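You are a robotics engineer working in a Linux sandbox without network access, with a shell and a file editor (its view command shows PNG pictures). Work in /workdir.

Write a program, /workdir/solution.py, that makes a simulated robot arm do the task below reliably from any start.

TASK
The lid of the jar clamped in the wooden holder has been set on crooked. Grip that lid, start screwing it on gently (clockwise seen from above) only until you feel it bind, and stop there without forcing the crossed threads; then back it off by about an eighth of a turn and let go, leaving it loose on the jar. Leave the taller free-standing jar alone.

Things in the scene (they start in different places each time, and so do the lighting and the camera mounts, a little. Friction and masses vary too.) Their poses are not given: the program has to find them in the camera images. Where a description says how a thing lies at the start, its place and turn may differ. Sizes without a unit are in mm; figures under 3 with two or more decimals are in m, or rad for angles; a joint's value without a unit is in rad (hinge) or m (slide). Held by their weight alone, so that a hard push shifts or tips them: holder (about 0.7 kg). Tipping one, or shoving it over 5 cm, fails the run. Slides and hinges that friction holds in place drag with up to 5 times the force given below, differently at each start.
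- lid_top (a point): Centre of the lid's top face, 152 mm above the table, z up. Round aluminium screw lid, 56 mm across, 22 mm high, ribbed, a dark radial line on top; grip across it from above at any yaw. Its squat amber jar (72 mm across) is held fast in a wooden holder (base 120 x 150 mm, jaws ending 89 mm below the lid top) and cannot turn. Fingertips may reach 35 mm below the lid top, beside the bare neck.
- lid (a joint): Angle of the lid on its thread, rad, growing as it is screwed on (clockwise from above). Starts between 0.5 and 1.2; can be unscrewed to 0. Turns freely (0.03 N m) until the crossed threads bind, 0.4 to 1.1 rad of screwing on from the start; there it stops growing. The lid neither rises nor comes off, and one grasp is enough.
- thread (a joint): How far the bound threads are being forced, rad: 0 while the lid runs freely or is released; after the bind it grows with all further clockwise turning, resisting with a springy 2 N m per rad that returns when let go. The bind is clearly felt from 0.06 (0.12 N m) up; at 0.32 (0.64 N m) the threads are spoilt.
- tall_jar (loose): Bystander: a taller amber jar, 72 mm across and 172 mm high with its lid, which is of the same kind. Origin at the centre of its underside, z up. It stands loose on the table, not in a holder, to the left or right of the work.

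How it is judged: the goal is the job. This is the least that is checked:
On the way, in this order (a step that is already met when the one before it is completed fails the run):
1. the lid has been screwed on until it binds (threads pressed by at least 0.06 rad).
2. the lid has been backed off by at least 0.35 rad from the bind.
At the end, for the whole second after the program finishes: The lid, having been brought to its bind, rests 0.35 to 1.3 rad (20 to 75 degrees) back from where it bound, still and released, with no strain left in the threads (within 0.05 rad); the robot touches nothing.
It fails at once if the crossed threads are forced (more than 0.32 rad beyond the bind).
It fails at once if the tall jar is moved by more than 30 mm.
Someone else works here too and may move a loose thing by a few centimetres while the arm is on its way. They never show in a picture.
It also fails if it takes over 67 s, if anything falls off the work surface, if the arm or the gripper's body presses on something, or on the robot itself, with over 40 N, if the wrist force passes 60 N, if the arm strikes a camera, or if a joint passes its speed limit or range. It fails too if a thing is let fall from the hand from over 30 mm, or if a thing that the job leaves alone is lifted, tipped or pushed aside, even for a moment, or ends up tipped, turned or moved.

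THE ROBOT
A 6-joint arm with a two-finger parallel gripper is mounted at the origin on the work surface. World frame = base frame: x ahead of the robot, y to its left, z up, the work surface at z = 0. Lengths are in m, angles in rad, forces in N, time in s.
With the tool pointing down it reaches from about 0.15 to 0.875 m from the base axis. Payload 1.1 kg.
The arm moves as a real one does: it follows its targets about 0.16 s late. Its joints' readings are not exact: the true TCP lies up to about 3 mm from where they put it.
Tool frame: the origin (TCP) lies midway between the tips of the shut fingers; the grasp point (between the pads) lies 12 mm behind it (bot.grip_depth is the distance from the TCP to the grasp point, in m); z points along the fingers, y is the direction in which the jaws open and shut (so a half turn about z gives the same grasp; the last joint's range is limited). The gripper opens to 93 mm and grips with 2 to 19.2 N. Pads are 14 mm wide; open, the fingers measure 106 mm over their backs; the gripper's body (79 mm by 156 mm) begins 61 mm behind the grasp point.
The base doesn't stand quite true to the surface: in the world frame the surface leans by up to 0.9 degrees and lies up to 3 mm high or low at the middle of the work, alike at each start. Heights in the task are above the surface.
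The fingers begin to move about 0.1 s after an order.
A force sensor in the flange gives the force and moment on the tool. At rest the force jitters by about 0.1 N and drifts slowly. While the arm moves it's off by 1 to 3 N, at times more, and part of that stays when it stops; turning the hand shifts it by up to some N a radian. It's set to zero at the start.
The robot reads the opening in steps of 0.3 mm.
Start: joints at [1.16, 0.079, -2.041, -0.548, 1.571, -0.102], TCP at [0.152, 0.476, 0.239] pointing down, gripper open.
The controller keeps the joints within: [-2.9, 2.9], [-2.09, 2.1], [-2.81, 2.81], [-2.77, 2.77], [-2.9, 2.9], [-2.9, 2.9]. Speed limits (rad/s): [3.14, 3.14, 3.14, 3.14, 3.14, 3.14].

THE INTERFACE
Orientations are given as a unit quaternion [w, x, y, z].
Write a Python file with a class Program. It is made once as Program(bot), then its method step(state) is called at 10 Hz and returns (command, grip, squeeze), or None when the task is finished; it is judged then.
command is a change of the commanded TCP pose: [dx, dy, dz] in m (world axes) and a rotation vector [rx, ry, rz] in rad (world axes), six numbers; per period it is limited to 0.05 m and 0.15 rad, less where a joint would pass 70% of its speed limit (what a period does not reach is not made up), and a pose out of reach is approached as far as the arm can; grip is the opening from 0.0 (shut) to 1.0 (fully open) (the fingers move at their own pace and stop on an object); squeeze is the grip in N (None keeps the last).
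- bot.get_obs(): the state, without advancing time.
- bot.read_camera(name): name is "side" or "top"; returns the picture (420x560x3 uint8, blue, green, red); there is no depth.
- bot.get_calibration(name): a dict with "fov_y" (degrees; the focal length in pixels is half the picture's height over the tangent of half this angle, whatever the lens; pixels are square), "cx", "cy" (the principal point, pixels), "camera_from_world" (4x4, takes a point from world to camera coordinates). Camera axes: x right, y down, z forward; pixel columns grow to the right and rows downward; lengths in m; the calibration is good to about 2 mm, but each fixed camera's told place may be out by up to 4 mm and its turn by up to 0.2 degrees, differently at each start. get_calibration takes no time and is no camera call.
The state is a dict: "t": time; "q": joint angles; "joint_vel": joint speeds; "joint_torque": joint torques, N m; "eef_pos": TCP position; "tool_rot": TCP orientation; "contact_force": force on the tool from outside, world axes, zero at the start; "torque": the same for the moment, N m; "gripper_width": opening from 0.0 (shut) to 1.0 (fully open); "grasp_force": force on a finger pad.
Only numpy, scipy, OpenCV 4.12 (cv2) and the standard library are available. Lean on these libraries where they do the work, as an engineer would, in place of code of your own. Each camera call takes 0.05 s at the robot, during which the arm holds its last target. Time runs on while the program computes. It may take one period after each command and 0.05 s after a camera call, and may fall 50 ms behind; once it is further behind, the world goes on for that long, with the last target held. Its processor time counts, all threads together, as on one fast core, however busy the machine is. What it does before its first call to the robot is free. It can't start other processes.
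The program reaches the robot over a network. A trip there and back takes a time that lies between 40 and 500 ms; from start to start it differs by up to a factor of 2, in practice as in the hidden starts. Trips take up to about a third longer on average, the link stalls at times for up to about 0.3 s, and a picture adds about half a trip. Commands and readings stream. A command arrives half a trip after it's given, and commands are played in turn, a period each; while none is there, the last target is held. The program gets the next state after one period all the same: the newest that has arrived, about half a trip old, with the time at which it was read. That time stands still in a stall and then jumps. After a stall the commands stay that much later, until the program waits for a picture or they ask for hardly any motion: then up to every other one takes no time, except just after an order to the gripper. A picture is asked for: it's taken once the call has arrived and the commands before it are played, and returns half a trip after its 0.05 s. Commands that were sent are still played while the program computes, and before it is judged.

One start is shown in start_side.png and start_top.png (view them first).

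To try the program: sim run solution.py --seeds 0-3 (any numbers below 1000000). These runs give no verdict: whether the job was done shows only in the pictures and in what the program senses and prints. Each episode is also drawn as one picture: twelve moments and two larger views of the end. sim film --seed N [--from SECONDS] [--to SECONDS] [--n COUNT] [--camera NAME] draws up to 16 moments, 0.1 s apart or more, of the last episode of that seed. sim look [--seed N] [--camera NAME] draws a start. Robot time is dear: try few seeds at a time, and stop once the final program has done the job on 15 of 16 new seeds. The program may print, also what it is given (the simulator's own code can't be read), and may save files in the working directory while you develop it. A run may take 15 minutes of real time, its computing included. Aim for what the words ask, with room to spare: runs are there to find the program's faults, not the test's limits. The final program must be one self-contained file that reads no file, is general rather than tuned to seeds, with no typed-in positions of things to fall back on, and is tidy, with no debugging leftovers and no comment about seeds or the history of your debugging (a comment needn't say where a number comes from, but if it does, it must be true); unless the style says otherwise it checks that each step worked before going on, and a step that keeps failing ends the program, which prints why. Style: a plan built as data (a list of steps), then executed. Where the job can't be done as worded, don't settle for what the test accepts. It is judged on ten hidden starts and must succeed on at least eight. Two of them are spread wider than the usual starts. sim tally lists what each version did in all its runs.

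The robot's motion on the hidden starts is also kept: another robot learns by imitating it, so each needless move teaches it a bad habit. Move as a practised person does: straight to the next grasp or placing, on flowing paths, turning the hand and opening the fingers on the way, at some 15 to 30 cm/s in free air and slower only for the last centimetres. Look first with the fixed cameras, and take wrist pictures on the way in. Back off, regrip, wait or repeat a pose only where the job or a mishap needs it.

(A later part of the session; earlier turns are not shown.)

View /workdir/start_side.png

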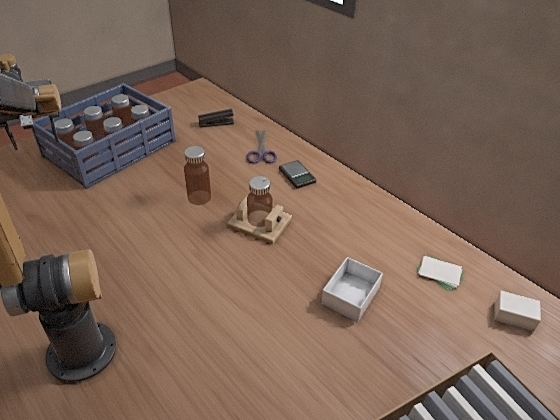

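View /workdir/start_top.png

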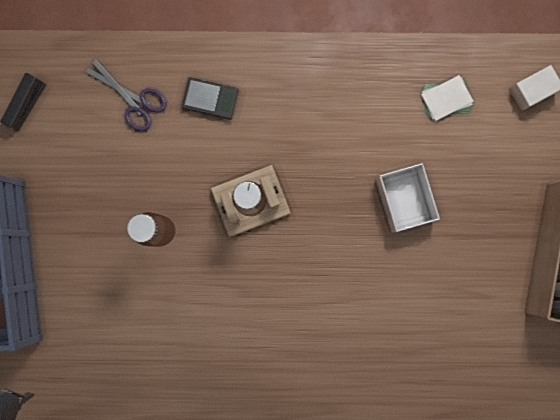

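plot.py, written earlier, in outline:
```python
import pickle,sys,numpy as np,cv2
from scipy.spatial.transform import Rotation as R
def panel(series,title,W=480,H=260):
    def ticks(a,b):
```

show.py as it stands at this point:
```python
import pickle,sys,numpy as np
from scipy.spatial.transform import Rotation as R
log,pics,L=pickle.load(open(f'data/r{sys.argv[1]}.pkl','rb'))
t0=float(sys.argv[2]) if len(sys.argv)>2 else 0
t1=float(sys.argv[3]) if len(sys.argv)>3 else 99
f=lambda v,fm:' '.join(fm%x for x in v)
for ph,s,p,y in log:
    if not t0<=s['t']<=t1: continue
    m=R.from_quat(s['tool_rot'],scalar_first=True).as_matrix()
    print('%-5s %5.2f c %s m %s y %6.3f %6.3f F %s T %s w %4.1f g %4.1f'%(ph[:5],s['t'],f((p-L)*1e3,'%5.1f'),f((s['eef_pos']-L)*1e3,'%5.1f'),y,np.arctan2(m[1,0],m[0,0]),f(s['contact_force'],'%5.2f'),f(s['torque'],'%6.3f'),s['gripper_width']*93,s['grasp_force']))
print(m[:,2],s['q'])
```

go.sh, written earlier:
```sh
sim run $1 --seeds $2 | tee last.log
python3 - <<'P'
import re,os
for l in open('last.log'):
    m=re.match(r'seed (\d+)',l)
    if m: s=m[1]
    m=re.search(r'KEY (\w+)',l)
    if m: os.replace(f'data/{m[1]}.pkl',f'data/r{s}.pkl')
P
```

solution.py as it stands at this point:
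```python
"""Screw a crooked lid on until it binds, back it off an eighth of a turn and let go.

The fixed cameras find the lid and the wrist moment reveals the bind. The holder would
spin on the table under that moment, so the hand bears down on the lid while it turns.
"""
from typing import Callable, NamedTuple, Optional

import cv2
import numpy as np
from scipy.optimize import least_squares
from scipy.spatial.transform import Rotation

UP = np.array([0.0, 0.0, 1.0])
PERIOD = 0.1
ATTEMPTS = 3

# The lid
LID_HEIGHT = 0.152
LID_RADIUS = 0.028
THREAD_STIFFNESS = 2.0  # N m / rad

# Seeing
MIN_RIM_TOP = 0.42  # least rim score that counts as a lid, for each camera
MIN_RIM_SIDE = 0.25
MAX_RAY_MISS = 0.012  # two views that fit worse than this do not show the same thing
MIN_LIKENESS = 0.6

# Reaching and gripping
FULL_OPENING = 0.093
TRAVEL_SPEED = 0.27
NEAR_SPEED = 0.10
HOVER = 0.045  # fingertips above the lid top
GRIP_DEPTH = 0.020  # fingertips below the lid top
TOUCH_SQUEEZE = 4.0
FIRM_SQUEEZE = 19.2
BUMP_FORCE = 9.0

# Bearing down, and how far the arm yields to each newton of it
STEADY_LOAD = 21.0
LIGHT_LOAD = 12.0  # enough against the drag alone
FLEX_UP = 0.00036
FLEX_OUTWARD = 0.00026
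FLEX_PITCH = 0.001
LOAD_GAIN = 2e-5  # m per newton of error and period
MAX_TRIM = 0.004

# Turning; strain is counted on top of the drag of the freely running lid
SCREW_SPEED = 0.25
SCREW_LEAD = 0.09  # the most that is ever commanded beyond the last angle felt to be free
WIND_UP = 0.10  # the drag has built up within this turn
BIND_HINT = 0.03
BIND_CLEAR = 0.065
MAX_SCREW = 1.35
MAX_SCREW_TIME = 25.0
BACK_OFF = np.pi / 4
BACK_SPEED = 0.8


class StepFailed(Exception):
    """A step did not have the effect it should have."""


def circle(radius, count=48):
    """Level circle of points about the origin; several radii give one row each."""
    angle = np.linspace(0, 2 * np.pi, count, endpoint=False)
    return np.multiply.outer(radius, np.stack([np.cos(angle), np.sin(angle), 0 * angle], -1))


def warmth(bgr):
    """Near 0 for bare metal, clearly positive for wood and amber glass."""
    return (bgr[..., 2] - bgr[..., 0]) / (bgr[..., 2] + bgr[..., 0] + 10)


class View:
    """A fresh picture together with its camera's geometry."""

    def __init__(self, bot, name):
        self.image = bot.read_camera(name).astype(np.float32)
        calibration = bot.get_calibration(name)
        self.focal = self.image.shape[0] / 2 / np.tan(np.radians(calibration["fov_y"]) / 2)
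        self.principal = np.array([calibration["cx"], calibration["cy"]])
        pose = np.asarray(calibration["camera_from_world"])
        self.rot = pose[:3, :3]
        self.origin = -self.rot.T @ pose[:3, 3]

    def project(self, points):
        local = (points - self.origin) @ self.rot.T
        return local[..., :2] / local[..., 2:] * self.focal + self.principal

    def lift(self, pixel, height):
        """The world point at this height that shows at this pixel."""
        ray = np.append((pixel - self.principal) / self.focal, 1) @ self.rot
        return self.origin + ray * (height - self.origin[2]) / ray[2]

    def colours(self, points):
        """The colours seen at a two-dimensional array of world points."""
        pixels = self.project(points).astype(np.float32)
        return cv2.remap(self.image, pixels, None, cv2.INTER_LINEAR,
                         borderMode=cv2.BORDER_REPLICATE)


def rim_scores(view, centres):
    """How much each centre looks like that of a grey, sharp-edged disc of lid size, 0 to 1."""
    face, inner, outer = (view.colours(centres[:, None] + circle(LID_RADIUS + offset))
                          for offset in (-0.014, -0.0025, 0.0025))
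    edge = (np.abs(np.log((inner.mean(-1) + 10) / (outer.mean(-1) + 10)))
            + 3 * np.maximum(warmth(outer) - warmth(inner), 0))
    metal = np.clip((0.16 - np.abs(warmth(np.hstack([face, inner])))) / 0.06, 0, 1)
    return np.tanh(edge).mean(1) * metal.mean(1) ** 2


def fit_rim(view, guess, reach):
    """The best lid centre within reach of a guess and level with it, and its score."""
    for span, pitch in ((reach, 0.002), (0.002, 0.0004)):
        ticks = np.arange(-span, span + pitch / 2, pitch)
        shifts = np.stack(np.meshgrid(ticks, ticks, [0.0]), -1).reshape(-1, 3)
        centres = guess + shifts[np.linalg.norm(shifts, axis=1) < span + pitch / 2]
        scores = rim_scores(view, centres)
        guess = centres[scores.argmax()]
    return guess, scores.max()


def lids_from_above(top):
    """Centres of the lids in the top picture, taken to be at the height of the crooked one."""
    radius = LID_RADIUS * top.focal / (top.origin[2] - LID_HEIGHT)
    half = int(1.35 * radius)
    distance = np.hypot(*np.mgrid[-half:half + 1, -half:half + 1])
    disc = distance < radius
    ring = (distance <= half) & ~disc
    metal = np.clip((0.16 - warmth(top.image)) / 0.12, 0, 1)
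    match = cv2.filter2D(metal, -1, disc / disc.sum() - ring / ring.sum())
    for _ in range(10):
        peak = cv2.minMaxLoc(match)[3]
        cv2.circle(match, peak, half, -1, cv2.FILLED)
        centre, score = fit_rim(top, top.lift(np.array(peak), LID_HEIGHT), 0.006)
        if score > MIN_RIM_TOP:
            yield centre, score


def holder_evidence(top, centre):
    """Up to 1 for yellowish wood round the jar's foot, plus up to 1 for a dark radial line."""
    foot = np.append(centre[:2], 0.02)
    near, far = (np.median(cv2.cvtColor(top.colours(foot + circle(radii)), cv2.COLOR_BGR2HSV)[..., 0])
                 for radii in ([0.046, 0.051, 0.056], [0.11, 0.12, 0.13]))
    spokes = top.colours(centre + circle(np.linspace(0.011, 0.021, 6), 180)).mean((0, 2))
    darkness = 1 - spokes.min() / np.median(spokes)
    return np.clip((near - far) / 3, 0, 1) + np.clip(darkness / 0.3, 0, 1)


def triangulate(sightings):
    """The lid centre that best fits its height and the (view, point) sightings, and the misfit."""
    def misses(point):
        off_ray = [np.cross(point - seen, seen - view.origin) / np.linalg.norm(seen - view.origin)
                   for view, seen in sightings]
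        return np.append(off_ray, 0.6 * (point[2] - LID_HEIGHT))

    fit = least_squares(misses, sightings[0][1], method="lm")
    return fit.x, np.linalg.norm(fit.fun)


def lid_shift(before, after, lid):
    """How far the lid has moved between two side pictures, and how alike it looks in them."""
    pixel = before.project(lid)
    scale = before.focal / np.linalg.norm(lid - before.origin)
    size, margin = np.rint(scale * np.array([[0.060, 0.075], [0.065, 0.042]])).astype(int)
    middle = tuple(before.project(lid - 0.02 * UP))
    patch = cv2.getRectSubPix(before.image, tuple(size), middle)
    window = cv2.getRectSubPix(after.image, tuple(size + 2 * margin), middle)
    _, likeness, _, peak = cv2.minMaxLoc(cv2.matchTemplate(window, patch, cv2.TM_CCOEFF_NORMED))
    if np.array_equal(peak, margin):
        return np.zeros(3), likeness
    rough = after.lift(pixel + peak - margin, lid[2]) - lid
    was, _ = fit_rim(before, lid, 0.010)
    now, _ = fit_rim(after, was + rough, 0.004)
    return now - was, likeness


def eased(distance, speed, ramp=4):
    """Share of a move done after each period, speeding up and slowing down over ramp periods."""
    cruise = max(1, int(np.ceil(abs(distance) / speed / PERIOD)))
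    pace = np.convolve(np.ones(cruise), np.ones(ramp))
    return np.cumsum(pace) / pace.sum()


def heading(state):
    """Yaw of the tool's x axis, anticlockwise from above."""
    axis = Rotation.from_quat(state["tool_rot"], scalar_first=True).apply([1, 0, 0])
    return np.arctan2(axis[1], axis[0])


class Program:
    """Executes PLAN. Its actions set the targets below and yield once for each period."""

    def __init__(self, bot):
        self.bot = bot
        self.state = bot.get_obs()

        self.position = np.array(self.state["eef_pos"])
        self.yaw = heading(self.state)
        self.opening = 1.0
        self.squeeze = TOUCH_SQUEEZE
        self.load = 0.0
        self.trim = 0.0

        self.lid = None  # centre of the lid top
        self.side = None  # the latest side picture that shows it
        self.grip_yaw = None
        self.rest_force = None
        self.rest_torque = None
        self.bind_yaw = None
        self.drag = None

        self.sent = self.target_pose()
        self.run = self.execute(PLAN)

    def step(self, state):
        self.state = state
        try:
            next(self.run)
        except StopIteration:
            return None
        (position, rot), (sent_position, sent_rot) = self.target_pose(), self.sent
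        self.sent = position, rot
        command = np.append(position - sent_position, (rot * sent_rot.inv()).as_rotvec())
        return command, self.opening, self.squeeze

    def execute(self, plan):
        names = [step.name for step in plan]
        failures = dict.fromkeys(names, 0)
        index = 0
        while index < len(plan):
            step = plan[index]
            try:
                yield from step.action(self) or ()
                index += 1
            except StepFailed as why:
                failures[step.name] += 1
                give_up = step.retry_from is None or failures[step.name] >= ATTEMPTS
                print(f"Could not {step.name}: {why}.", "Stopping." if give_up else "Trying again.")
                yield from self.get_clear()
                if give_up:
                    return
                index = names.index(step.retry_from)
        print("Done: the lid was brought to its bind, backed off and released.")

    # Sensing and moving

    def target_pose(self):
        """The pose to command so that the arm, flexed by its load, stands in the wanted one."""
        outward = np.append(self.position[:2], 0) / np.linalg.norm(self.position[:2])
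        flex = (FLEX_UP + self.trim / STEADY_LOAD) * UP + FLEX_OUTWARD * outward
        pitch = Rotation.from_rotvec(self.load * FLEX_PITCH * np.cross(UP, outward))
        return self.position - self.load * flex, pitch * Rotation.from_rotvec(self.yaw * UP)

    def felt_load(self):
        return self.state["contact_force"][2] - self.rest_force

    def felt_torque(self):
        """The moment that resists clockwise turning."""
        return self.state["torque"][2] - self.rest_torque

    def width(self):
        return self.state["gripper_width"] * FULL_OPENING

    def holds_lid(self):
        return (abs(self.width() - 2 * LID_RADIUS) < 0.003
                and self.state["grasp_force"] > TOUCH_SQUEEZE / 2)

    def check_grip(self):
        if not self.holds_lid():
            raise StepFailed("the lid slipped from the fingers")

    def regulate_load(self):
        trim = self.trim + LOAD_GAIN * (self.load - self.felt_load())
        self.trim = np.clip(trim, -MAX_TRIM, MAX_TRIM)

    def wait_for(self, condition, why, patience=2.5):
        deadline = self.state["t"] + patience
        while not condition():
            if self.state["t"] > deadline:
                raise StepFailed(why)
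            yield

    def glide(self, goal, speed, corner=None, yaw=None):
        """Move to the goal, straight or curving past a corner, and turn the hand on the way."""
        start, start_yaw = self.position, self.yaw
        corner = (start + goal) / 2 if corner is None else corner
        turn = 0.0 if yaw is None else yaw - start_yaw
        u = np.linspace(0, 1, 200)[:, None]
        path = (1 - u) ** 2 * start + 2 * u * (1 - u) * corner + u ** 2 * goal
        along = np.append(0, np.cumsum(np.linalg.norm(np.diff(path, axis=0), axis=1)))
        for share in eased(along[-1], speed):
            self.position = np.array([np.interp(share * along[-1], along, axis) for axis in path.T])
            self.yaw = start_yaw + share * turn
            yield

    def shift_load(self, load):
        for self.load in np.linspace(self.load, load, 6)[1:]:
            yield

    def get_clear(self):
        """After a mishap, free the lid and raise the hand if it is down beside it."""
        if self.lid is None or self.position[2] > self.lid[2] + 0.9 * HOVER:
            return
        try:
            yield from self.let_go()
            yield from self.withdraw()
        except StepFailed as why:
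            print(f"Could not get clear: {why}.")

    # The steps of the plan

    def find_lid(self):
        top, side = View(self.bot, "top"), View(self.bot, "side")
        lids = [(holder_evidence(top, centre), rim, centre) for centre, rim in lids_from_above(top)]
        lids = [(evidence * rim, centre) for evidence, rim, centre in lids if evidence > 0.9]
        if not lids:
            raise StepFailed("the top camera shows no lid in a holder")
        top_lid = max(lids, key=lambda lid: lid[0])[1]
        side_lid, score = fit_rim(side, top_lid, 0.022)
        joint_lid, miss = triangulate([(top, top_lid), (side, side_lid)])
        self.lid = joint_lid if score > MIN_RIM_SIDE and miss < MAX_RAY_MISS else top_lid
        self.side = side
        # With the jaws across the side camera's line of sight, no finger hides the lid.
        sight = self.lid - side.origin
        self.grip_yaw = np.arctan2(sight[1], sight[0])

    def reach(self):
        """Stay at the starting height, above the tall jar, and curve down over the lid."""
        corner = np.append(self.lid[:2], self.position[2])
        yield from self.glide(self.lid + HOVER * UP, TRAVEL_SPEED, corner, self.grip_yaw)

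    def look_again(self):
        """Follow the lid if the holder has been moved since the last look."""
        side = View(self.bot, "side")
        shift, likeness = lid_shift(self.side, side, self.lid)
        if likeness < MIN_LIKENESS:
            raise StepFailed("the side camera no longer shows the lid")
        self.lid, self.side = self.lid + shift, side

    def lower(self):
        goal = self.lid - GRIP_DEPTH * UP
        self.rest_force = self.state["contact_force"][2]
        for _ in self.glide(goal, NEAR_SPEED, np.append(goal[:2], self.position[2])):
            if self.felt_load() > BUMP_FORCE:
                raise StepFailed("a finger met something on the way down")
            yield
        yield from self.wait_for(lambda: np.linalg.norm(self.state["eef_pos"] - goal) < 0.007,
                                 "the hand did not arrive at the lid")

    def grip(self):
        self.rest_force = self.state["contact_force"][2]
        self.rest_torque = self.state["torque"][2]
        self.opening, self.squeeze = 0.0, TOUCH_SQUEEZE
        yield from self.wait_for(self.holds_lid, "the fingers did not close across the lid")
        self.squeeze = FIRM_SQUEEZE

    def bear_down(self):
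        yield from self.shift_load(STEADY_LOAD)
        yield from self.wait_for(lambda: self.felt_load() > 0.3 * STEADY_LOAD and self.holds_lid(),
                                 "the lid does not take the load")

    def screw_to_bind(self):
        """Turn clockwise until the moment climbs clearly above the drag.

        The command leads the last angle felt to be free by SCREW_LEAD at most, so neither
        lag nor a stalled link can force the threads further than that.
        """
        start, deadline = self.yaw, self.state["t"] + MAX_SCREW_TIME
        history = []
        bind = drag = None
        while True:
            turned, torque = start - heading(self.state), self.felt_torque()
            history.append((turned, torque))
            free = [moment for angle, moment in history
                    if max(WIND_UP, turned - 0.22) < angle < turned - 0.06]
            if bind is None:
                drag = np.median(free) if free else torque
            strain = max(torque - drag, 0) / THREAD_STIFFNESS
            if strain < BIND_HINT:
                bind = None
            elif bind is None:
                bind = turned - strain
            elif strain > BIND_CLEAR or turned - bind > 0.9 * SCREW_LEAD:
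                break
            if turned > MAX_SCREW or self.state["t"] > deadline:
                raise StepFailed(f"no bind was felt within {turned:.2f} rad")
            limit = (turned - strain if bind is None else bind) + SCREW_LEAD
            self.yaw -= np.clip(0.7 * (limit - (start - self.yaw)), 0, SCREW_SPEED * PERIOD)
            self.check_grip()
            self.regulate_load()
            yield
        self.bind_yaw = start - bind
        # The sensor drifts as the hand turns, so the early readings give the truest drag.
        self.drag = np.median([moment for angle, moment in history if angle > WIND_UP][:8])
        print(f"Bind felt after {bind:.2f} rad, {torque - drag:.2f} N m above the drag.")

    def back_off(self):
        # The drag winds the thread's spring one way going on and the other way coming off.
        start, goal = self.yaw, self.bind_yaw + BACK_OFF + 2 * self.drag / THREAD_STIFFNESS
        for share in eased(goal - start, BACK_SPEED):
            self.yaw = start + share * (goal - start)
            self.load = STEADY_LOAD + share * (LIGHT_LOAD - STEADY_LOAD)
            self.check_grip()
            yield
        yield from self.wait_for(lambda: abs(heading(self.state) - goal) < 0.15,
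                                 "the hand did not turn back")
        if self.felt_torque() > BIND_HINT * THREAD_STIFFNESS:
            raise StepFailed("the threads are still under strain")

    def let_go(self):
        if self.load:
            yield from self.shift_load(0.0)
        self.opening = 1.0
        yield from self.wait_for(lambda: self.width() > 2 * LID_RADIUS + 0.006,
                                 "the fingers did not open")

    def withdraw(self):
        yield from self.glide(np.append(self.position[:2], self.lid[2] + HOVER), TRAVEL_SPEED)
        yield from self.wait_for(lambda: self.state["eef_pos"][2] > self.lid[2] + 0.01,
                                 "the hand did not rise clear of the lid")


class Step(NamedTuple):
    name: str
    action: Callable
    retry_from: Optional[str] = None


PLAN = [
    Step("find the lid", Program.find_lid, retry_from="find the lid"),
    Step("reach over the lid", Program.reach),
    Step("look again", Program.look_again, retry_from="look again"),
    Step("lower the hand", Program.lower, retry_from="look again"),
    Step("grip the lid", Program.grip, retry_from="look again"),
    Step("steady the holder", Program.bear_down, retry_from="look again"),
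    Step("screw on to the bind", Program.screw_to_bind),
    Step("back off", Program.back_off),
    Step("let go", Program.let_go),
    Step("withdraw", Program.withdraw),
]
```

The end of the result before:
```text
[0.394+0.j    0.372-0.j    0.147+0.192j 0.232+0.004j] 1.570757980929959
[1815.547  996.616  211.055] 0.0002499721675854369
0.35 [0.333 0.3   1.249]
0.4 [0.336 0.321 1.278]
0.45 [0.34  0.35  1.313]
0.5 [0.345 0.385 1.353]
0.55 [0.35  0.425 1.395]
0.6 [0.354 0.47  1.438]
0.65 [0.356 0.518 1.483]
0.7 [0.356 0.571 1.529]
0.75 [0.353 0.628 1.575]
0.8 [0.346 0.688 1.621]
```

```bash
cd /workdir; python3 - <<'E'
s=open('solution.py').read()
def rep(a,b):
    global s
    assert s.count(a)==1,a
    s=s.replace(a,b)
rep('''FLEX_UP = 0.00036
FLEX_OUTWARD = 0.00026
FLEX_PITCH = 0.001
''','''FLEX_UP = 0.00068  # per metre of reach
FLEX_OUTWARD = 0.0003
FLEX_PITCH = 0.0012
''')
rep('''        outward = np.append(self.position[:2], 0) / np.linalg.norm(self.position[:2])
        flex = (FLEX_UP + self''','''        reach = np.linalg.norm(self.position[:2])
        outward = np.append(self.position[:2], 0) / reach
        flex = (FLEX_UP * reach + self''')
rep('''BIND_HINT = 0.03
''','''MAX_DRAG = 0.15  # N m
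SURELY_FREE = 0.30  # the threads never bind as early as this
BIND_HINT = 0.035
''')
rep('''def heading(state):''','''def free_running(history):
    """The moment of the free lid as a line over the angle turned: drag plus sensor drift.

    The latest readings are left out, since they may already belong to the bind.
    """
    angles, moments = np.array(history).T
    free = (angles > WIND_UP) & (angles < angles[-1] - 0.06)
    return np.poly1d(np.polyfit(angles[free], moments[free], 1, w=angles[free]))


def heading(state):''')
a=s.index('        history = []\n'); b=s.index('    def back_off')
s=s[:a]+'''        history = {}
        bind = None
        while True:
            turned, torque = start - heading(self.state), self.felt_torque()
            history[round(turned, 3)] = torque
            if bind is None:
                self.free_moment = free_running(history, turned)
            strain = max(torque - self.free_moment(turned), 0) / THREAD_STIFFNESS
            if strain < BIND_HINT:
                bind = None
            elif bind is None:
                bind = turned - strain
            elif strain > BIND_CLEAR or turned - bind > 0.9 * SCREW_LEAD:
                break
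            if turned > MAX_SCREW or self.state["t"] > deadline:
                raise StepFailed(f"no bind was felt within {turned:.2f} rad")
            limit = (turned - strain if bind is None else bind) + SCREW_LEAD
            self.yaw -= np.clip(0.7 * (limit - (start - self.yaw)), 0, SCREW_SPEED * PERIOD)
            self.check_grip()
            self.regulate_load()
            yield
        self.bind_yaw = start - bind
        print(f"Bind felt after {bind:.2f} rad, "
              f"{strain * THREAD_STIFFNESS:.2f} N m above the drag.")

'''+s[b:]
rep('def free_running(history):','def free_running(history, turned):')
rep('''    The latest readings are left out, since they may already belong to the bind.
    """
    angles, moments = np.array(history).T
    free = (angles > WIND_UP) & (angles < angles[-1] - 0.06)
    return np.poly1d(np.polyfit(angles[free], moments[free], 1, w=angles[free]))
''','''    The history maps angles to moments. Its last stretch may belong to the bind and is left out.
    """
    angles, moments = np.array(list(history.items())).T
    free = (angles > WIND_UP) & (angles < turned - 0.06)
    if turned < SURELY_FREE or free.sum() < 4:
        return np.poly1d(moments[-1:])
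    return np.poly1d(np.polyfit(angles[free], moments[free], 1))
''')
rep('''        self.drag = None
''','''        self.free_moment = None
''')
rep('''        start, goal = self.yaw, self.bind_yaw + BACK_OFF + 2 * self.drag / THREAD_STIFFNESS
''','''        wind_up = np.clip(self.free_moment(0), 0, MAX_DRAG) / THREAD_STIFFNESS
        start, goal = self.yaw, self.bind_yaw + BACK_OFF + 2 * wind_up
''')
rep('''        if self.felt_torque() > BIND_HINT * THREAD_STIFFNESS:
''','''        excess = self.felt_torque() - self.free_moment(self.grip_yaw - heading(self.state))
        if excess > BIND_HINT * THREAD_STIFFNESS:
''')
open('solution.py','w').write(s)
E
cat > replay.py <<'E'
from plot import *
from solution import *
for k in sys.argv[1:]:
    d=load(k); w=np.where(d['ph']=='screw')[0]; th=d['cy'][w[0]-1]-d['y'][w]; T=d['torque'][w,2]; h={};S=[]
    for a,t in zip(th,T):
        h[round(a,3)]=t; S.append((t-free_running(h,a)(a))/2)
    S=np.array(S); print(k,'max false strain %.3f'%np.abs(S[th<th[-1]-.09]).max(),S[-5:].round(3))
E
python3 replay.py 0 1 2 3 4 5 6 7 8 9 10
cat solution.py dev_tail.py > dev.py; bash go.sh dev.py 11-16 | grep -v -e drawn -e KEY -e printed; python3 audit.py 11 12 13 14 15 16; python3 plot.py 11 12 13 14 15 16; python3 show.py 11 0 6 | cut -c1-92,115-;  python3 show.py 11 9 | grep -v audit| cut -c1-92,115-
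```

View /workdir/pics/p.png

```text
0 max false strain 0.008 [-0.008  0.007  0.034  0.052  0.067]
1 max false strain 0.006 [0.001 0.001 0.028 0.045 0.061]
2 max false strain 0.006 [-0.003  0.006  0.026  0.043  0.043]
3 max false strain 0.005 [ 0.002 -0.003  0.027  0.05   0.067]
4 max false strain 0.005 [0.001 0.006 0.024 0.045 0.062]
5 max false strain 0.020 [0.01  0.032 0.045 0.045 0.072]
6 max false strain 0.012 [-0.002 -0.002 -0.002  0.02   0.035]
7 max false strain 0.006 [-0.001  0.015  0.033  0.053  0.063]
8 max false strain 0.007 [0.018 0.029 0.043 0.057 0.065]
9 max false strain 0.011 [0.001 0.    0.019 0.039 0.054]
10 max false strain 0.013 [-0.005  0.019  0.034  0.044  0.064]
seed 11: ran (16.16 s)
  peaks (forces smoothed over 0.04 s; joint_speed as a share of its limit): {'wrist_N': 31.9, 'joint_speed': 0.34}
    Bind felt after 0.83 rad, 0.13 N m above the drag.
    Done: the lid was brought to its bind, backed off and released.
seed 12: ran (14.32 s)
  peaks (forces smoothed over 0.04 s; joint_speed as a share of its limit): {'wrist_N': 24.57, 'joint_speed': 0.28}
    Bind felt after 0.49 rad, 0.14 N m above the drag.
    Done: the lid was brought to its bind, backed off and released.
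seed 13: ran (18.11 s)
  peaks (forces smoothed over 0.04 s; joint_speed as a share of its limit): {'wrist_N': 22.87, 'joint_speed': 0.28}
    Bind felt after 1.07 rad, 0.14 N m above the drag.
    Done: the lid was brought to its bind, backed off and released.
seed 14: ran (16.72 s)
  peaks (forces smoothed over 0.04 s; joint_speed as a share of its limit): {'wrist_N': 25.23, 'joint_speed': 0.31}
    Bind felt after 0.68 rad, 0.13 N m above the drag.
    Done: the lid was brought to its bind, backed off and released.
seed 15: ran (19.5 s)
  peaks (forces smoothed over 0.04 s; joint_speed as a share of its limit): {'wrist_N': 26.4, 'joint_speed': 0.3}
    Bind felt after 0.96 rad, 0.14 N m above the drag.
    Done: the lid was brought to its bind, backed off and released.
seed 16: ran (18.32 s)
  peaks (forces smoothed over 0.04 s; joint_speed as a share of its limit): {'wrist_N': 29.9, 'joint_speed': 0.34}
    Bind felt after 1.01 rad, 0.13 N m above the drag.
    Done: the lid was brought to its bind, backed off and released.
6 run
  11 R 0.52 side 0.37 0.35 shift [-0.4  0. ] drag 0.159 bind 0.76 inc 0.146 thread 0.153 BACK 0.82 holder turn 0.017 move [-1.2 -0.4] Fz@bind 18.5 max 30.3 dr -1.0 dz -0.1 err [  0.4   0.5 -18.8] w 55.5 T 12.3
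  12 R 0.66 side 0.48 0.47 shift [0. 0.] drag 0.099 bind 0.46 inc 0.139 thread 0.119 BACK 0.78 holder turn 0.009 move [-1.2  1.2] Fz@bind 22.3 max 23.9 dr 0.1 dz -0.2 err [  0.6   0.5 -18.6] w 55.5 T 10.5
  13 R 0.70 side 0.40 0.40 shift [0. 0.] drag 0.069 bind 1.05 inc 0.153 thread 0.111 BACK 0.79 holder turn 0.000 move [ 0.8 -0.8] Fz@bind 21.1 max 21.9 dr 0.1 dz -0.4 err [  0.3   1.  -18.7] w 55.5 T 14.1
  14 R 0.69 side 0.48 0.48 shift [ 0.4 -0.4] drag 0.077 bind 0.65 inc 0.162 thread 0.119 BACK 0.78 holder turn -0.009 move [-0.8  0.8] Fz@bind 24.1 max 25.0 dr 0.0 dz -0.1 err [  0.4   0.4 -18.6] w 55.5 T 12.4
  15 R 0.68 side 0.42 0.38 shift [0.  0.4] drag 0.039 bind 0.95 inc 0.157 thread 0.098 BACK 0.81 holder turn 0.000 move [-0.4  0.4] Fz@bind 19.3 max 25.5 dr -0.3 dz -0.3 err [  0.4   0.4 -18.6] w 55.5 T 15.3
  16 R 0.52 side 0.59 0.59 shift [ 0.  -0.4] drag 0.035 bind 1.01 inc 0.119 thread 0.077 BACK 0.84 holder turn -0.009 move [ 1.9 -3.3] Fz@bind 18.8 max 27.8 dr -0.3 dz -0.2 err [  0.4   0.9 -18.8] w 55.5 T 14.4
reach  0.00 c -369.3 474.5  84.7 m -373.4 479.8  84.7 y  1.258  1.262 F  0.00  0.00  0.00 T  93.1 g  0.0
reach  0.32 c -361.1 464.0  84.7 m -373.4 479.8  84.7 y  1.249  1.262 F  0.09  0.10  0.01 T  93.1 g  0.0
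reach  0.35 c -348.8 448.2  84.7 m -373.4 479.8  84.7 y  1.236  1.262 F -0.16  0.05 -0.09 T  93.1 g  0.0
reach  0.52 c -332.4 427.1  84.6 m -368.7 474.1  84.7 y  1.219  1.258 F -1.08  0.35 -0.44 T  93.1 g  0.0
reach  0.62 c -316.0 406.0  84.5 m -362.0 465.8  85.1 y  1.202  1.251 F -0.06  1.29 -0.36 T  93.1 g  0.0
reach  0.71 c -299.6 384.9  84.3 m -352.7 454.1  85.3 y  1.185  1.242 F -0.59  0.16 -0.67 T  93.1 g  0.0
reach  0.82 c -283.2 363.8  84.0 m -335.8 432.8  85.4 y  1.168  1.224 F  0.69 -1.16 -0.21 T  93.1 g  0.0
reach  0.93 c -266.8 342.7  83.8 m -319.6 412.3  85.5 y  1.151  1.207 F  0.36 -0.55  0.32 T  93.1 g  0.0
reach  1.02 c -250.3 321.6  83.4 m -304.5 393.2  85.6 y  1.134  1.191 F -0.61 -0.12  0.53 T  93.1 g  0.0
reach  1.12 c -233.9 300.6  83.0 m -288.0 372.2  85.5 y  1.117  1.174 F -1.96  0.06 -1.22 T  93.1 g  0.0
reach  1.23 c -217.5 279.5  82.5 m -270.2 349.4  85.2 y  1.100  1.155 F -0.81  0.45 -0.22 T  93.1 g  0.0
reach  1.32 c -201.1 258.4  81.9 m -255.2 330.1  84.9 y  1.082  1.140 F -0.95 -0.38  0.11 T  93.1 g  0.0
reach  1.42 c -184.7 237.3  81.2 m -238.8 309.0  84.5 y  1.065  1.122 F -0.06 -1.01 -0.27 T  93.1 g  0.0
reach  1.52 c -168.3 216.2  80.4 m -222.5 287.9  84.0 y  1.048  1.105 F  0.15  0.85  0.45 T  93.1 g  0.0
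reach  1.62 c -151.9 195.2  79.5 m -206.3 266.7  83.3 y  1.031  1.088 F -1.76 -0.44  0.04 T  93.1 g  0.0
reach  1.73 c -135.5 174.1  78.4 m -188.7 243.8  83.1 y  1.014  1.069 F -0.45 -0.19  0.64 T  93.1 g  0.0
reach  1.82 c -119.1 153.0  77.2 m -174.4 224.2  82.1 y  0.997  1.054 F -0.55  0.03  0.85 T  93.1 g  0.0
reach  1.92 c -102.7 132.0  75.7 m -158.2 203.2  81.1 y  0.980  1.037 F -0.26  0.45 -0.41 T  93.1 g  0.0
reach  2.02 c -86.4 110.9  74.0 m -141.9 182.2  80.2 y  0.963  1.019 F  0.08 -0.81 -0.07 T  93.1 g  0.0
reach  2.11 c -70.0  89.9  71.9 m -126.9 162.9  79.1 y  0.946  1.004 F -0.63  0.48  1.40 T  93.1 g  0.0
reach  2.22 c -53.7  68.9  69.4 m -109.2 140.2  77.7 y  0.929  0.985 F -0.84 -0.99 -0.88 T -93.1 g  0.0
reach  2.32 c -37.4  48.0  66.1 m -92.8 119.2  76.1 y  0.911  0.968 F  0.23 -0.65 -0.86 T  03.1 g  0.0
reach  2.42 c -21.2  27.2  61.7 m -76.5  98.2  74.2 y  0.894  0.951 F  0.15 -0.61  1.28 T  03.1 g  0.0
reach  2.52 c  -9.3  11.9  56.5 m -60.2  77.2  71.9 y  0.882  0.934 F -1.17  0.59  1.23 T -03.1 g  0.0
reach  2.62 c  -2.0   2.6  50.6 m -43.9  56.3  69.0 y  0.873  0.917 F -1.45  0.08  0.85 T  03.1 g  0.0
reach  2.72 c   0.0   0.0  45.0 m -28.1  35.9  65.0 y  0.869  0.900 F -1.45 -0.22 -0.08 T -03.1 g  0.0
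lower  2.82 c   0.0  -0.0  42.7 m -15.3  19.0  59.9 y  0.869  0.885 F  1.04 -0.92  1.01 T -03.1 g  0.0
lower  3.09 c   0.0   0.0  38.0 m  -1.2   1.2  46.5 y  0.869  0.869 F -1.11 -0.11  0.06 T -03.1 g  0.0
lower  3.18 c   0.0   0.0  31.1 m  -0.2   1.0  45.9 y  0.869  0.869 F -1.78  0.13  0.04 T  03.1 g  0.0
lower  3.29 c   0.0   0.0  21.8 m   1.1   0.9  44.3 y  0.869  0.869 F -1.23 -0.10  0.44 T  03.1 g  0.0
lower  3.38 c   0.0  -0.0  12.5 m   1.1   0.9  39.7 y  0.869  0.869 F -1.32  0.84  0.02 T  03.1 g  0.0
lower  3.48 c   0.0   0.0   3.2 m   0.8   0.8  32.5 y  0.869  0.869 F -0.62  0.54  1.16 T  03.1 g  0.0
lower  3.59 c   0.0   0.0  -6.1 m   0.6   0.7  22.9 y  0.869  0.869 F -1.16 -0.42  0.74 T  03.1 g  0.0
lower  3.68 c   0.0   0.0 -13.0 m   0.4   0.6  14.6 y  0.869  0.869 F -1.51  0.90  0.95 T  03.1 g  0.0
lower  3.72 c   0.0   0.0 -17.7 m   0.4   0.6  11.6 y  0.869  0.869 F -1.59  0.83  0.05 T  03.1 g  0.0
lower  3.72 c   0.0   0.0 -20.0 m   0.4   0.6  11.6 y  0.869  0.869 F -1.59  0.83  0.05 T  03.1 g  0.0
lower  3.98 c   0.0   0.0 -20.0 m  -0.1   0.6 -10.1 y  0.869  0.869 F -0.61  0.66  0.51 T  03.1 g  0.0
lower  4.08 c   0.0   0.0 -20.0 m   0.2   0.5 -12.2 y  0.869  0.869 F -1.26 -0.09  0.55 T  03.1 g  0.0
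grip   4.19 c   0.0   0.0 -20.0 m   0.5   0.5 -15.1 y  0.869  0.869 F -1.39  0.04 -0.09 T  03.1 g  0.0
grip   4.29 c   0.0   0.0 -20.0 m   0.2   0.6 -18.0 y  0.869  0.869 F -1.15  0.45 -0.36 T  03.1 g  0.0
grip   4.38 c   0.0   0.0 -20.0 m   0.2   0.6 -18.8 y  0.869  0.869 F -1.06 -0.13  0.38 T  01.8 g  0.0
grip   4.49 c   0.0   0.0 -20.0 m   0.3   0.6 -18.9 y  0.869  0.869 F -0.85 -0.11  0.19 T  07.9 g  0.0
stead  4.58 c  -1.3   0.0 -21.5 m   0.4   0.5 -18.8 y  0.869  0.869 F -0.20 -0.73 -0.21 T -05.8 g  4.0
stead  4.68 c  -2.5   0.0 -23.0 m   0.4   0.5 -18.8 y  0.869  0.869 F  0.30 -0.54 -0.32 T -05.5 g 19.2
stead  4.78 c  -3.8   0.0 -24.5 m   0.4   0.5 -18.8 y  0.869  0.869 F -0.69 -0.58  1.57 T -05.5 g 19.2
stead  4.88 c  -5.0   0.0 -26.0 m   0.4   0.5 -18.9 y  0.869  0.869 F -1.24 -0.41  5.36 T -05.5 g 19.2
stead  4.99 c  -6.3   0.0 -27.5 m   0.4   0.5 -19.0 y  0.869  0.869 F -0.38 -0.48  9.23 T -05.5 g 19.2
screw  5.08 c  -6.3   0.0 -27.7 m   0.4   0.4 -19.0 y  0.844  0.869 F  0.51 -0.47 12.38 T -05.5 g 19.2
screw  5.18 c  -6.3   0.0 -27.8 m   0.4   0.4 -19.1 y  0.819  0.869 F  1.30  0.07 15.44 T -05.5 g 19.2
screw  5.29 c  -6.3   0.0 -27.8 m   0.4   0.4 -19.1 y  0.794  0.865 F  0.80  0.43 18.08 T  05.5 g 19.2
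screw  5.39 c  -6.3   0.0 -27.9 m   0.4   0.5 -19.1 y  0.769  0.849 F -0.70  1.49 19.92 T  05.5 g 19.2
screw  5.48 c  -6.3   0.0 -27.9 m   0.3   0.5 -19.1 y  0.748  0.828 F -1.57  1.75 20.74 T  05.5 g 19.2
screw  5.58 c  -6.3   0.0 -27.8 m   0.3   0.6 -19.2 y  0.724  0.805 F -3.55  2.05 22.59 T  05.5 g 19.2
screw  5.68 c  -6.3   0.0 -27.8 m   0.2   0.6 -19.2 y  0.701  0.780 F -4.97  2.46 23.29 T  05.5 g 19.2
screw  5.78 c  -6.3   0.0 -27.7 m   0.2   0.7 -19.2 y  0.678  0.758 F -6.32  2.54 24.86 T  05.5 g 19.2
screw  5.88 c  -6.3   0.0 -27.6 m   0.2   0.8 -19.2 y  0.655  0.735 F -7.00  2.43 26.39 T  05.5 g 19.2
screw  5.98 c  -6.3   0.0 -27.5 m   0.1   0.8 -19.2 y  0.631  0.711 F -8.97  3.77 27.64 T  05.5 g 19.2
[-0.00276877  0.00143299 -0.99999514] [ 1.01454531 -0.02963255 -2.1128712  -0.51216561  1.57
screw  9.07 c  -6.3   0.0 -25.7 m  -0.8   2.3 -19.1 y -0.045  0.003 F -2.12  6.81 18.23 T  05.5 g 19.2
screw  9.18 c  -6.3   0.0 -25.7 m  -0.8   2.2 -19.1 y -0.048 -0.013 F -2.11  6.04 18.81 T  05.5 g 19.2
screw  9.28 c  -6.3   0.0 -25.8 m  -0.8   2.1 -19.1 y -0.049 -0.026 F -1.67  6.77 18.54 T  05.5 g 19.2
back   9.39 c  -6.2   0.0 -25.7 m  -0.8   2.1 -19.1 y -0.029 -0.036 F -2.23  6.43 18.34 T  05.5 g 19.2
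back   9.48 c  -6.1   0.0 -25.6 m  -0.8   2.0 -19.1 y  0.011 -0.041 F -2.40  6.11 18.40 T  05.5 g 19.2
back   9.59 c  -6.0   0.0 -25.5 m  -0.8   2.0 -19.1 y  0.070 -0.041 F -2.52  6.14 18.50 T  05.5 g 19.2
back   9.68 c  -5.8   0.0 -25.3 m  -0.9   1.9 -19.1 y  0.149 -0.029 F -1.87  6.05 18.61 T  05.5 g 19.2
back   9.78 c  -5.6   0.0 -25.1 m  -0.9   1.8 -19.1 y  0.227  0.005 F -2.37  5.06 18.22 T  05.5 g 19.2
back   9.88 c  -5.4   0.0 -24.9 m  -0.8   1.6 -19.1 y  0.306  0.057 F -3.20  3.59 18.00 T  05.5 g 19.2
back   9.98 c  -5.2   0.0 -24.7 m  -0.8   1.3 -19.1 y  0.385  0.125 F -1.80  3.46 16.75 T  05.5 g 19.2
back  10.09 c  -4.9   0.0 -24.5 m  -0.8   1.0 -19.0 y  0.464  0.206 F -0.15  2.52 16.05 T  05.5 g 19.2
back  10.18 c  -4.7   0.0 -24.3 m  -0.7   0.7 -19.0 y  0.543  0.277 F  0.04  1.36 13.72 T  05.5 g 19.2
back  10.28 c  -4.5   0.0 -24.1 m  -0.6   0.4 -19.0 y  0.622  0.356 F  2.19  0.57 11.29 T -05.5 g 19.2
back  10.39 c  -4.3   0.0 -24.0 m  -0.6   0.2 -18.9 y  0.701  0.441 F  1.23  0.03 10.40 T -05.5 g 19.2
back  10.48 c  -4.1   0.0 -23.8 m  -0.6  -0.0 -18.9 y  0.779  0.513 F  1.48 -0.04 10.30 T -05.5 g 19.2
back  10.58 c  -3.9   0.0 -23.6 m  -0.6  -0.2 -18.9 y  0.858  0.591 F  1.24 -1.11 10.13 T -05.5 g 19.2
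back  10.68 c  -3.8   0.0 -23.4 m  -0.6  -0.3 -18.9 y  0.917  0.670 F  0.71 -0.82 10.10 T -05.5 g 19.2
back  10.78 c  -3.7   0.0 -23.3 m  -0.6  -0.3 -18.9 y  0.957  0.749 F -0.07 -1.72  8.21 T -05.5 g 19.2
back  10.88 c  -3.6   0.0 -23.3 m  -0.6  -0.3 -18.9 y  0.976  0.825 F  0.16 -1.42  8.33 T -05.5 g 19.2
let   10.98 c  -2.9   0.0 -22.6 m  -0.5  -0.3 -18.9 y  0.976  0.888 F  1.26 -1.23  7.80 T -05.5 g 19.2
let   11.09 c  -2.2   0.0 -22.0 m  -0.4  -0.4 -18.9 y  0.976  0.937 F  0.80 -2.25  8.27 T -05.5 g 19.2
let   11.19 c  -1.4   0.0 -21.3 m  -0.4  -0.3 -18.9 y  0.976  0.962 F  0.83 -1.24  7.49 T -05.5 g 19.2
let   11.29 c  -0.7   0.0 -20.7 m  -0.4  -0.4 -18.9 y  0.976  0.971 F  0.29 -1.86  6.69 T -05.5 g 19.2
let   11.38 c   0.0   0.0 -20.0 m  -0.3  -0.3 -18.9 y  0.976  0.974 F -1.06 -1.60  6.39 T -05.5 g 19.2
let   11.49 c   0.0   0.0 -20.0 m  -0.3  -0.3 -18.9 y  0.976  0.975 F -1.81 -1.64  5.56 T -05.5 g 19.2
let   11.59 c   0.0   0.0 -20.0 m  -0.1  -0.1 -18.9 y  0.976  0.975 F -2.33 -1.30  4.55 T -05.5 g 19.2
let   11.68 c   0.0   0.0 -20.0 m   0.1   0.2 -19.0 y  0.976  0.976 F  0.11 -0.01  0.66 T -06.6 g  0.0
withd 11.78 c  -0.0   0.0 -14.6 m  -0.7   0.4 -20.2 y  0.976  0.976 F -0.60  0.21  0.41 T  08.2 g  0.0
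withd 11.88 c   0.0   0.0  -3.8 m  -0.5   0.4 -20.1 y  0.976  0.976 F -0.55 -0.21  0.54 T  00.9 g  0.0
withd 11.99 c   0.0   0.0  12.5 m  -0.7   0.4 -20.1 y  0.976  0.976 F -0.36  0.61  0.43 T  02.8 g  0.0
withd 12.08 c   0.0   0.0  28.8 m  -1.4   0.6 -17.4 y  0.976  0.976 F -0.66  0.14  0.48 T  03.1 g  0.0
withd 12.18 c   0.0   0.0  39.6 m  -0.8   0.6  -7.5 y  0.976  0.977 F -0.99  0.57 -0.61 T  03.1 g  0.0
withd 12.28 c   0.0   0.0  45.0 m  -0.2   0.7   7.0 y  0.976  0.977 F -1.09 -0.41  0.34 T  03.1 g  0.0
[-1.76562371e-04 -2.16050448e-04 -9.99999961e-01] [ 1.01454531 -0.02963255 -2.1128712  -0.5103547646]
```

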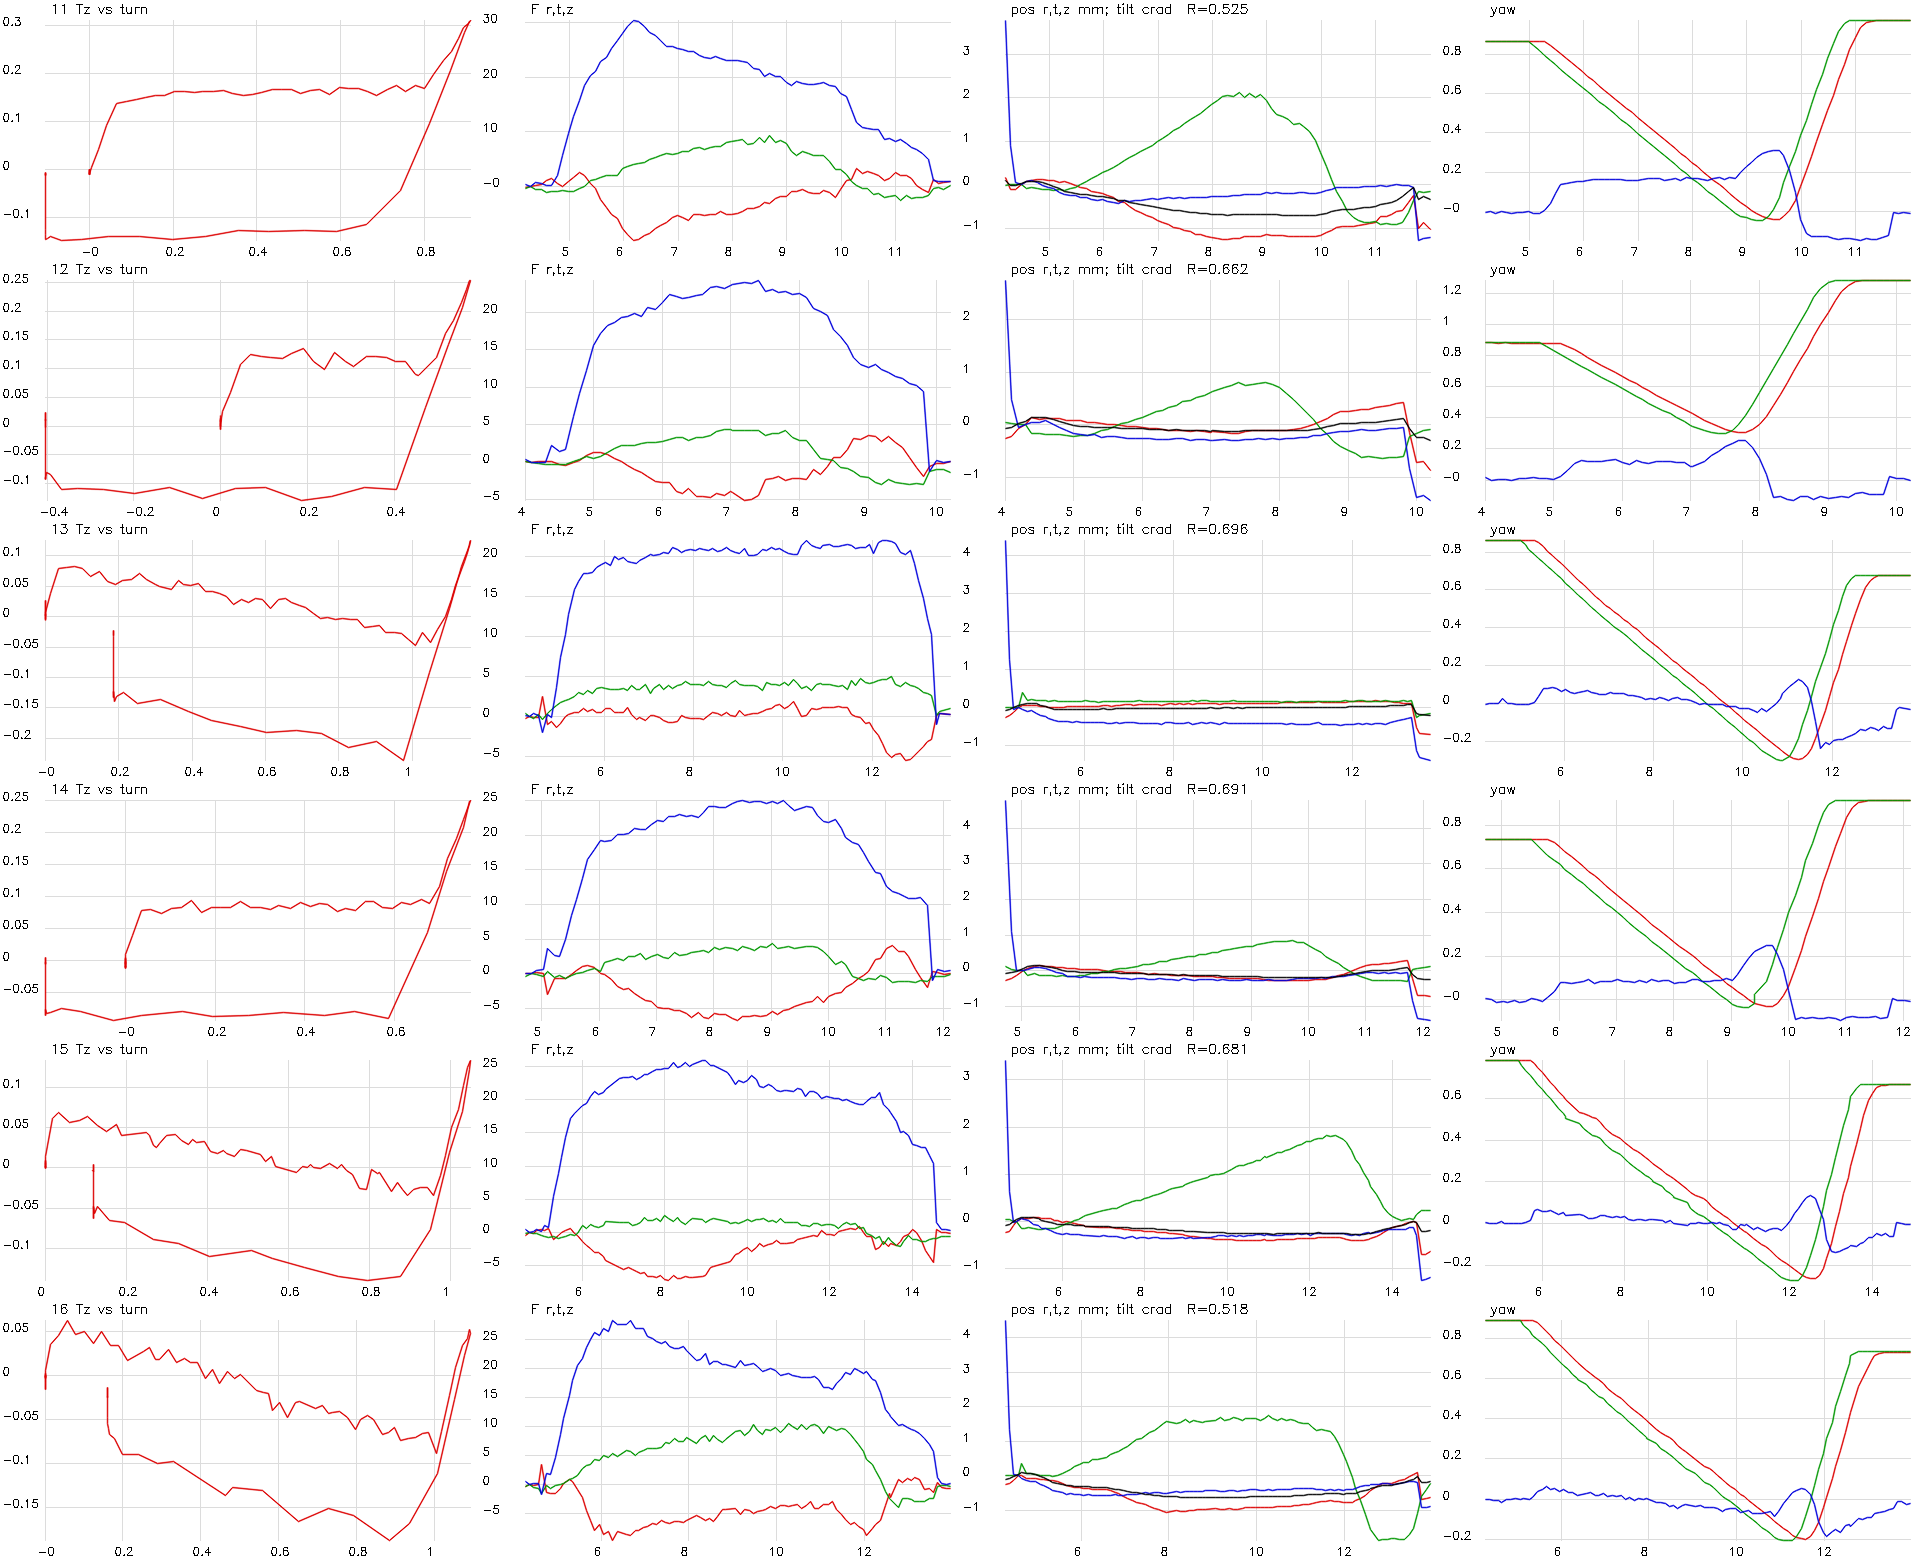

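```bash
cd /workdir; python3 - <<'E'
s=open('solution.py').read()
def rep(a,b):
    global s
    assert s.count(a)==1,a
    s=s.replace(a,b)
rep('SCREW_LEAD = 0.09 ','SCREW_LEAD = 0.10 ')
rep('BIND_CLEAR = 0.065','BIND_CLEAR = 0.07')
rep('STEADY_LOAD = 21.0','STEADY_LOAD = 22.0')
rep('''        for self.load in np.linspace(self.load, load, 6)[1:]:
            yield''','''        for level in np.linspace(self.load, load, 6)[1:]:
            self.load = level
            yield''')
rep('''        lag nor a stalled link can force the threads further than that.
''','''        lag nor a stalled link can force the threads further than that. A rise that lasts
        for nearly all of that lead also counts, as the holder may give a little under it.
''')
open('solution.py','w').write(s)
E
cat > inj.py <<'E'

def fake(p,d):
    M=np.c_[np.eye(2),p.side.project(p.lid+d)-p.side.project(p.lid)]
    p.side.image=cv2.warpAffine(p.side.image,M,(560,420)); p.lid=p.lid+d
def inject(p):
    if hasattr(p,'done_'): return
    p.done_=1; a=p.grip_yaw+ANG; fake(p,0.035*np.array([np.cos(a),np.sin(a),0]))
PLAN.insert(AT,Step('inject',inject))
E
n=17; for cfg in "AT=1;ANG=1.0" "AT=3;ANG=0" "AT=3;ANG=1.57"; do (cat solution.py; echo "$cfg"; cat inj.py dev_tail.py) > devi.py; echo $cfg; bash go.sh devi.py $n | grep -v -e drawn -e KEY -e printed; n=$((n+1)); done; python3 audit.py 17 18 19
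cat > tall.py <<'E'
import sys; ks=sys.argv[1:]; sys.argv=['','0']
from plot import *
from solution import *
class B:
    def __init__(s,p): s.p=p
    def read_camera(s,n): return s.p[2]
    def get_calibration(s,n): return s.p[3]
for k in ks:
    P=load(k)['pics']; c=[min(lids_from_above(v),key=lambda c:holder_evidence(v,c[0]))[0] for v in (View(B(P[0]),''),View(B(P[-1]),''))]
    print(k,'%.1f'%(np.linalg.norm(c[1]-c[0])*1e3),end='; ')
E
python3 tall.py $(seq 0 19)
```

```text
AT=1;ANG=1.0
seed 17: ran (16.28 s)
  peaks (forces smoothed over 0.04 s; joint_speed as a share of its limit): {'wrist_N': 23.34, 'joint_speed': 0.32}
    Bind felt after 0.70 rad, 0.16 N m above the drag.
    Done: the lid was brought to its bind, backed off and released.
1 run
AT=3;ANG=0
seed 18: ran (20.5 s)
  peaks (forces smoothed over 0.04 s; joint_speed as a share of its limit): {'wrist_N': 21.64, 'joint_speed': 0.31}
    Could not grip the lid: the fingers did not close across the lid. Trying again.
    Bind felt after 0.70 rad, 0.15 N m above the drag.
    Done: the lid was brought to its bind, backed off and released.
1 run
AT=3;ANG=1.57
seed 19: ran (21.13 s)
  peaks (forces smoothed over 0.04 s; joint_speed as a share of its limit): {'wrist_N': 42.84, 'joint_speed': 0.3}
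    Could not lower the hand: the hand did not arrive at the lid. Trying again.
    Bind felt after 0.89 rad, 0.16 N m above the drag.
    Done: the lid was brought to its bind, backed off and released.
1 run
  17 R 0.62 side 0.70 0.68 shift [0. 0.] drag 0.085 bind 0.66 inc 0.185 thread 0.135 BACK 0.76 holder turn -0.009 move [-2.  2.] Fz@bind 22.0 max 22.4 dr 0.1 dz -0.3 err [  0.6   0.5 -18.6] w 55.5 T 12.0
  18 R 0.59 side 0.47 0.47 shift [0.4 0.4] drag 0.115 bind 0.66 inc 0.146 thread 0.130 BACK 0.87 holder turn 0.000 move [-0.4  0. ] Fz@bind 22.1 max 22.8 dr 0.1 dz -0.3 err [  0.4   0.4 -18.8] w 55.5 T 16.7
  19 R 0.48 side 0.75 0.79 shift [0. 0.] drag 0.094 bind 0.84 inc 0.197 thread 0.146 BACK 0.83 holder turn -0.044 move [ 4.4 -1.2] Fz@bind 22.6 max 25.0 dr 0.2 dz -0.5 err [  0.3   0.9 -18.8] w 55.5 T 17.4
0 0.0; 1 0.0; 2 0.0; 3 0.4; 4 0.0; 5 0.4; 6 0.0; 7 0.0; 8 0.0; 9 0.6; 10 0.0; 11 0.4; 12 0.0; 13 0.0; 14 0.0; 15 0.0; 16 0.0; 17 0.0; 18 0.4; 19 0.0;
```

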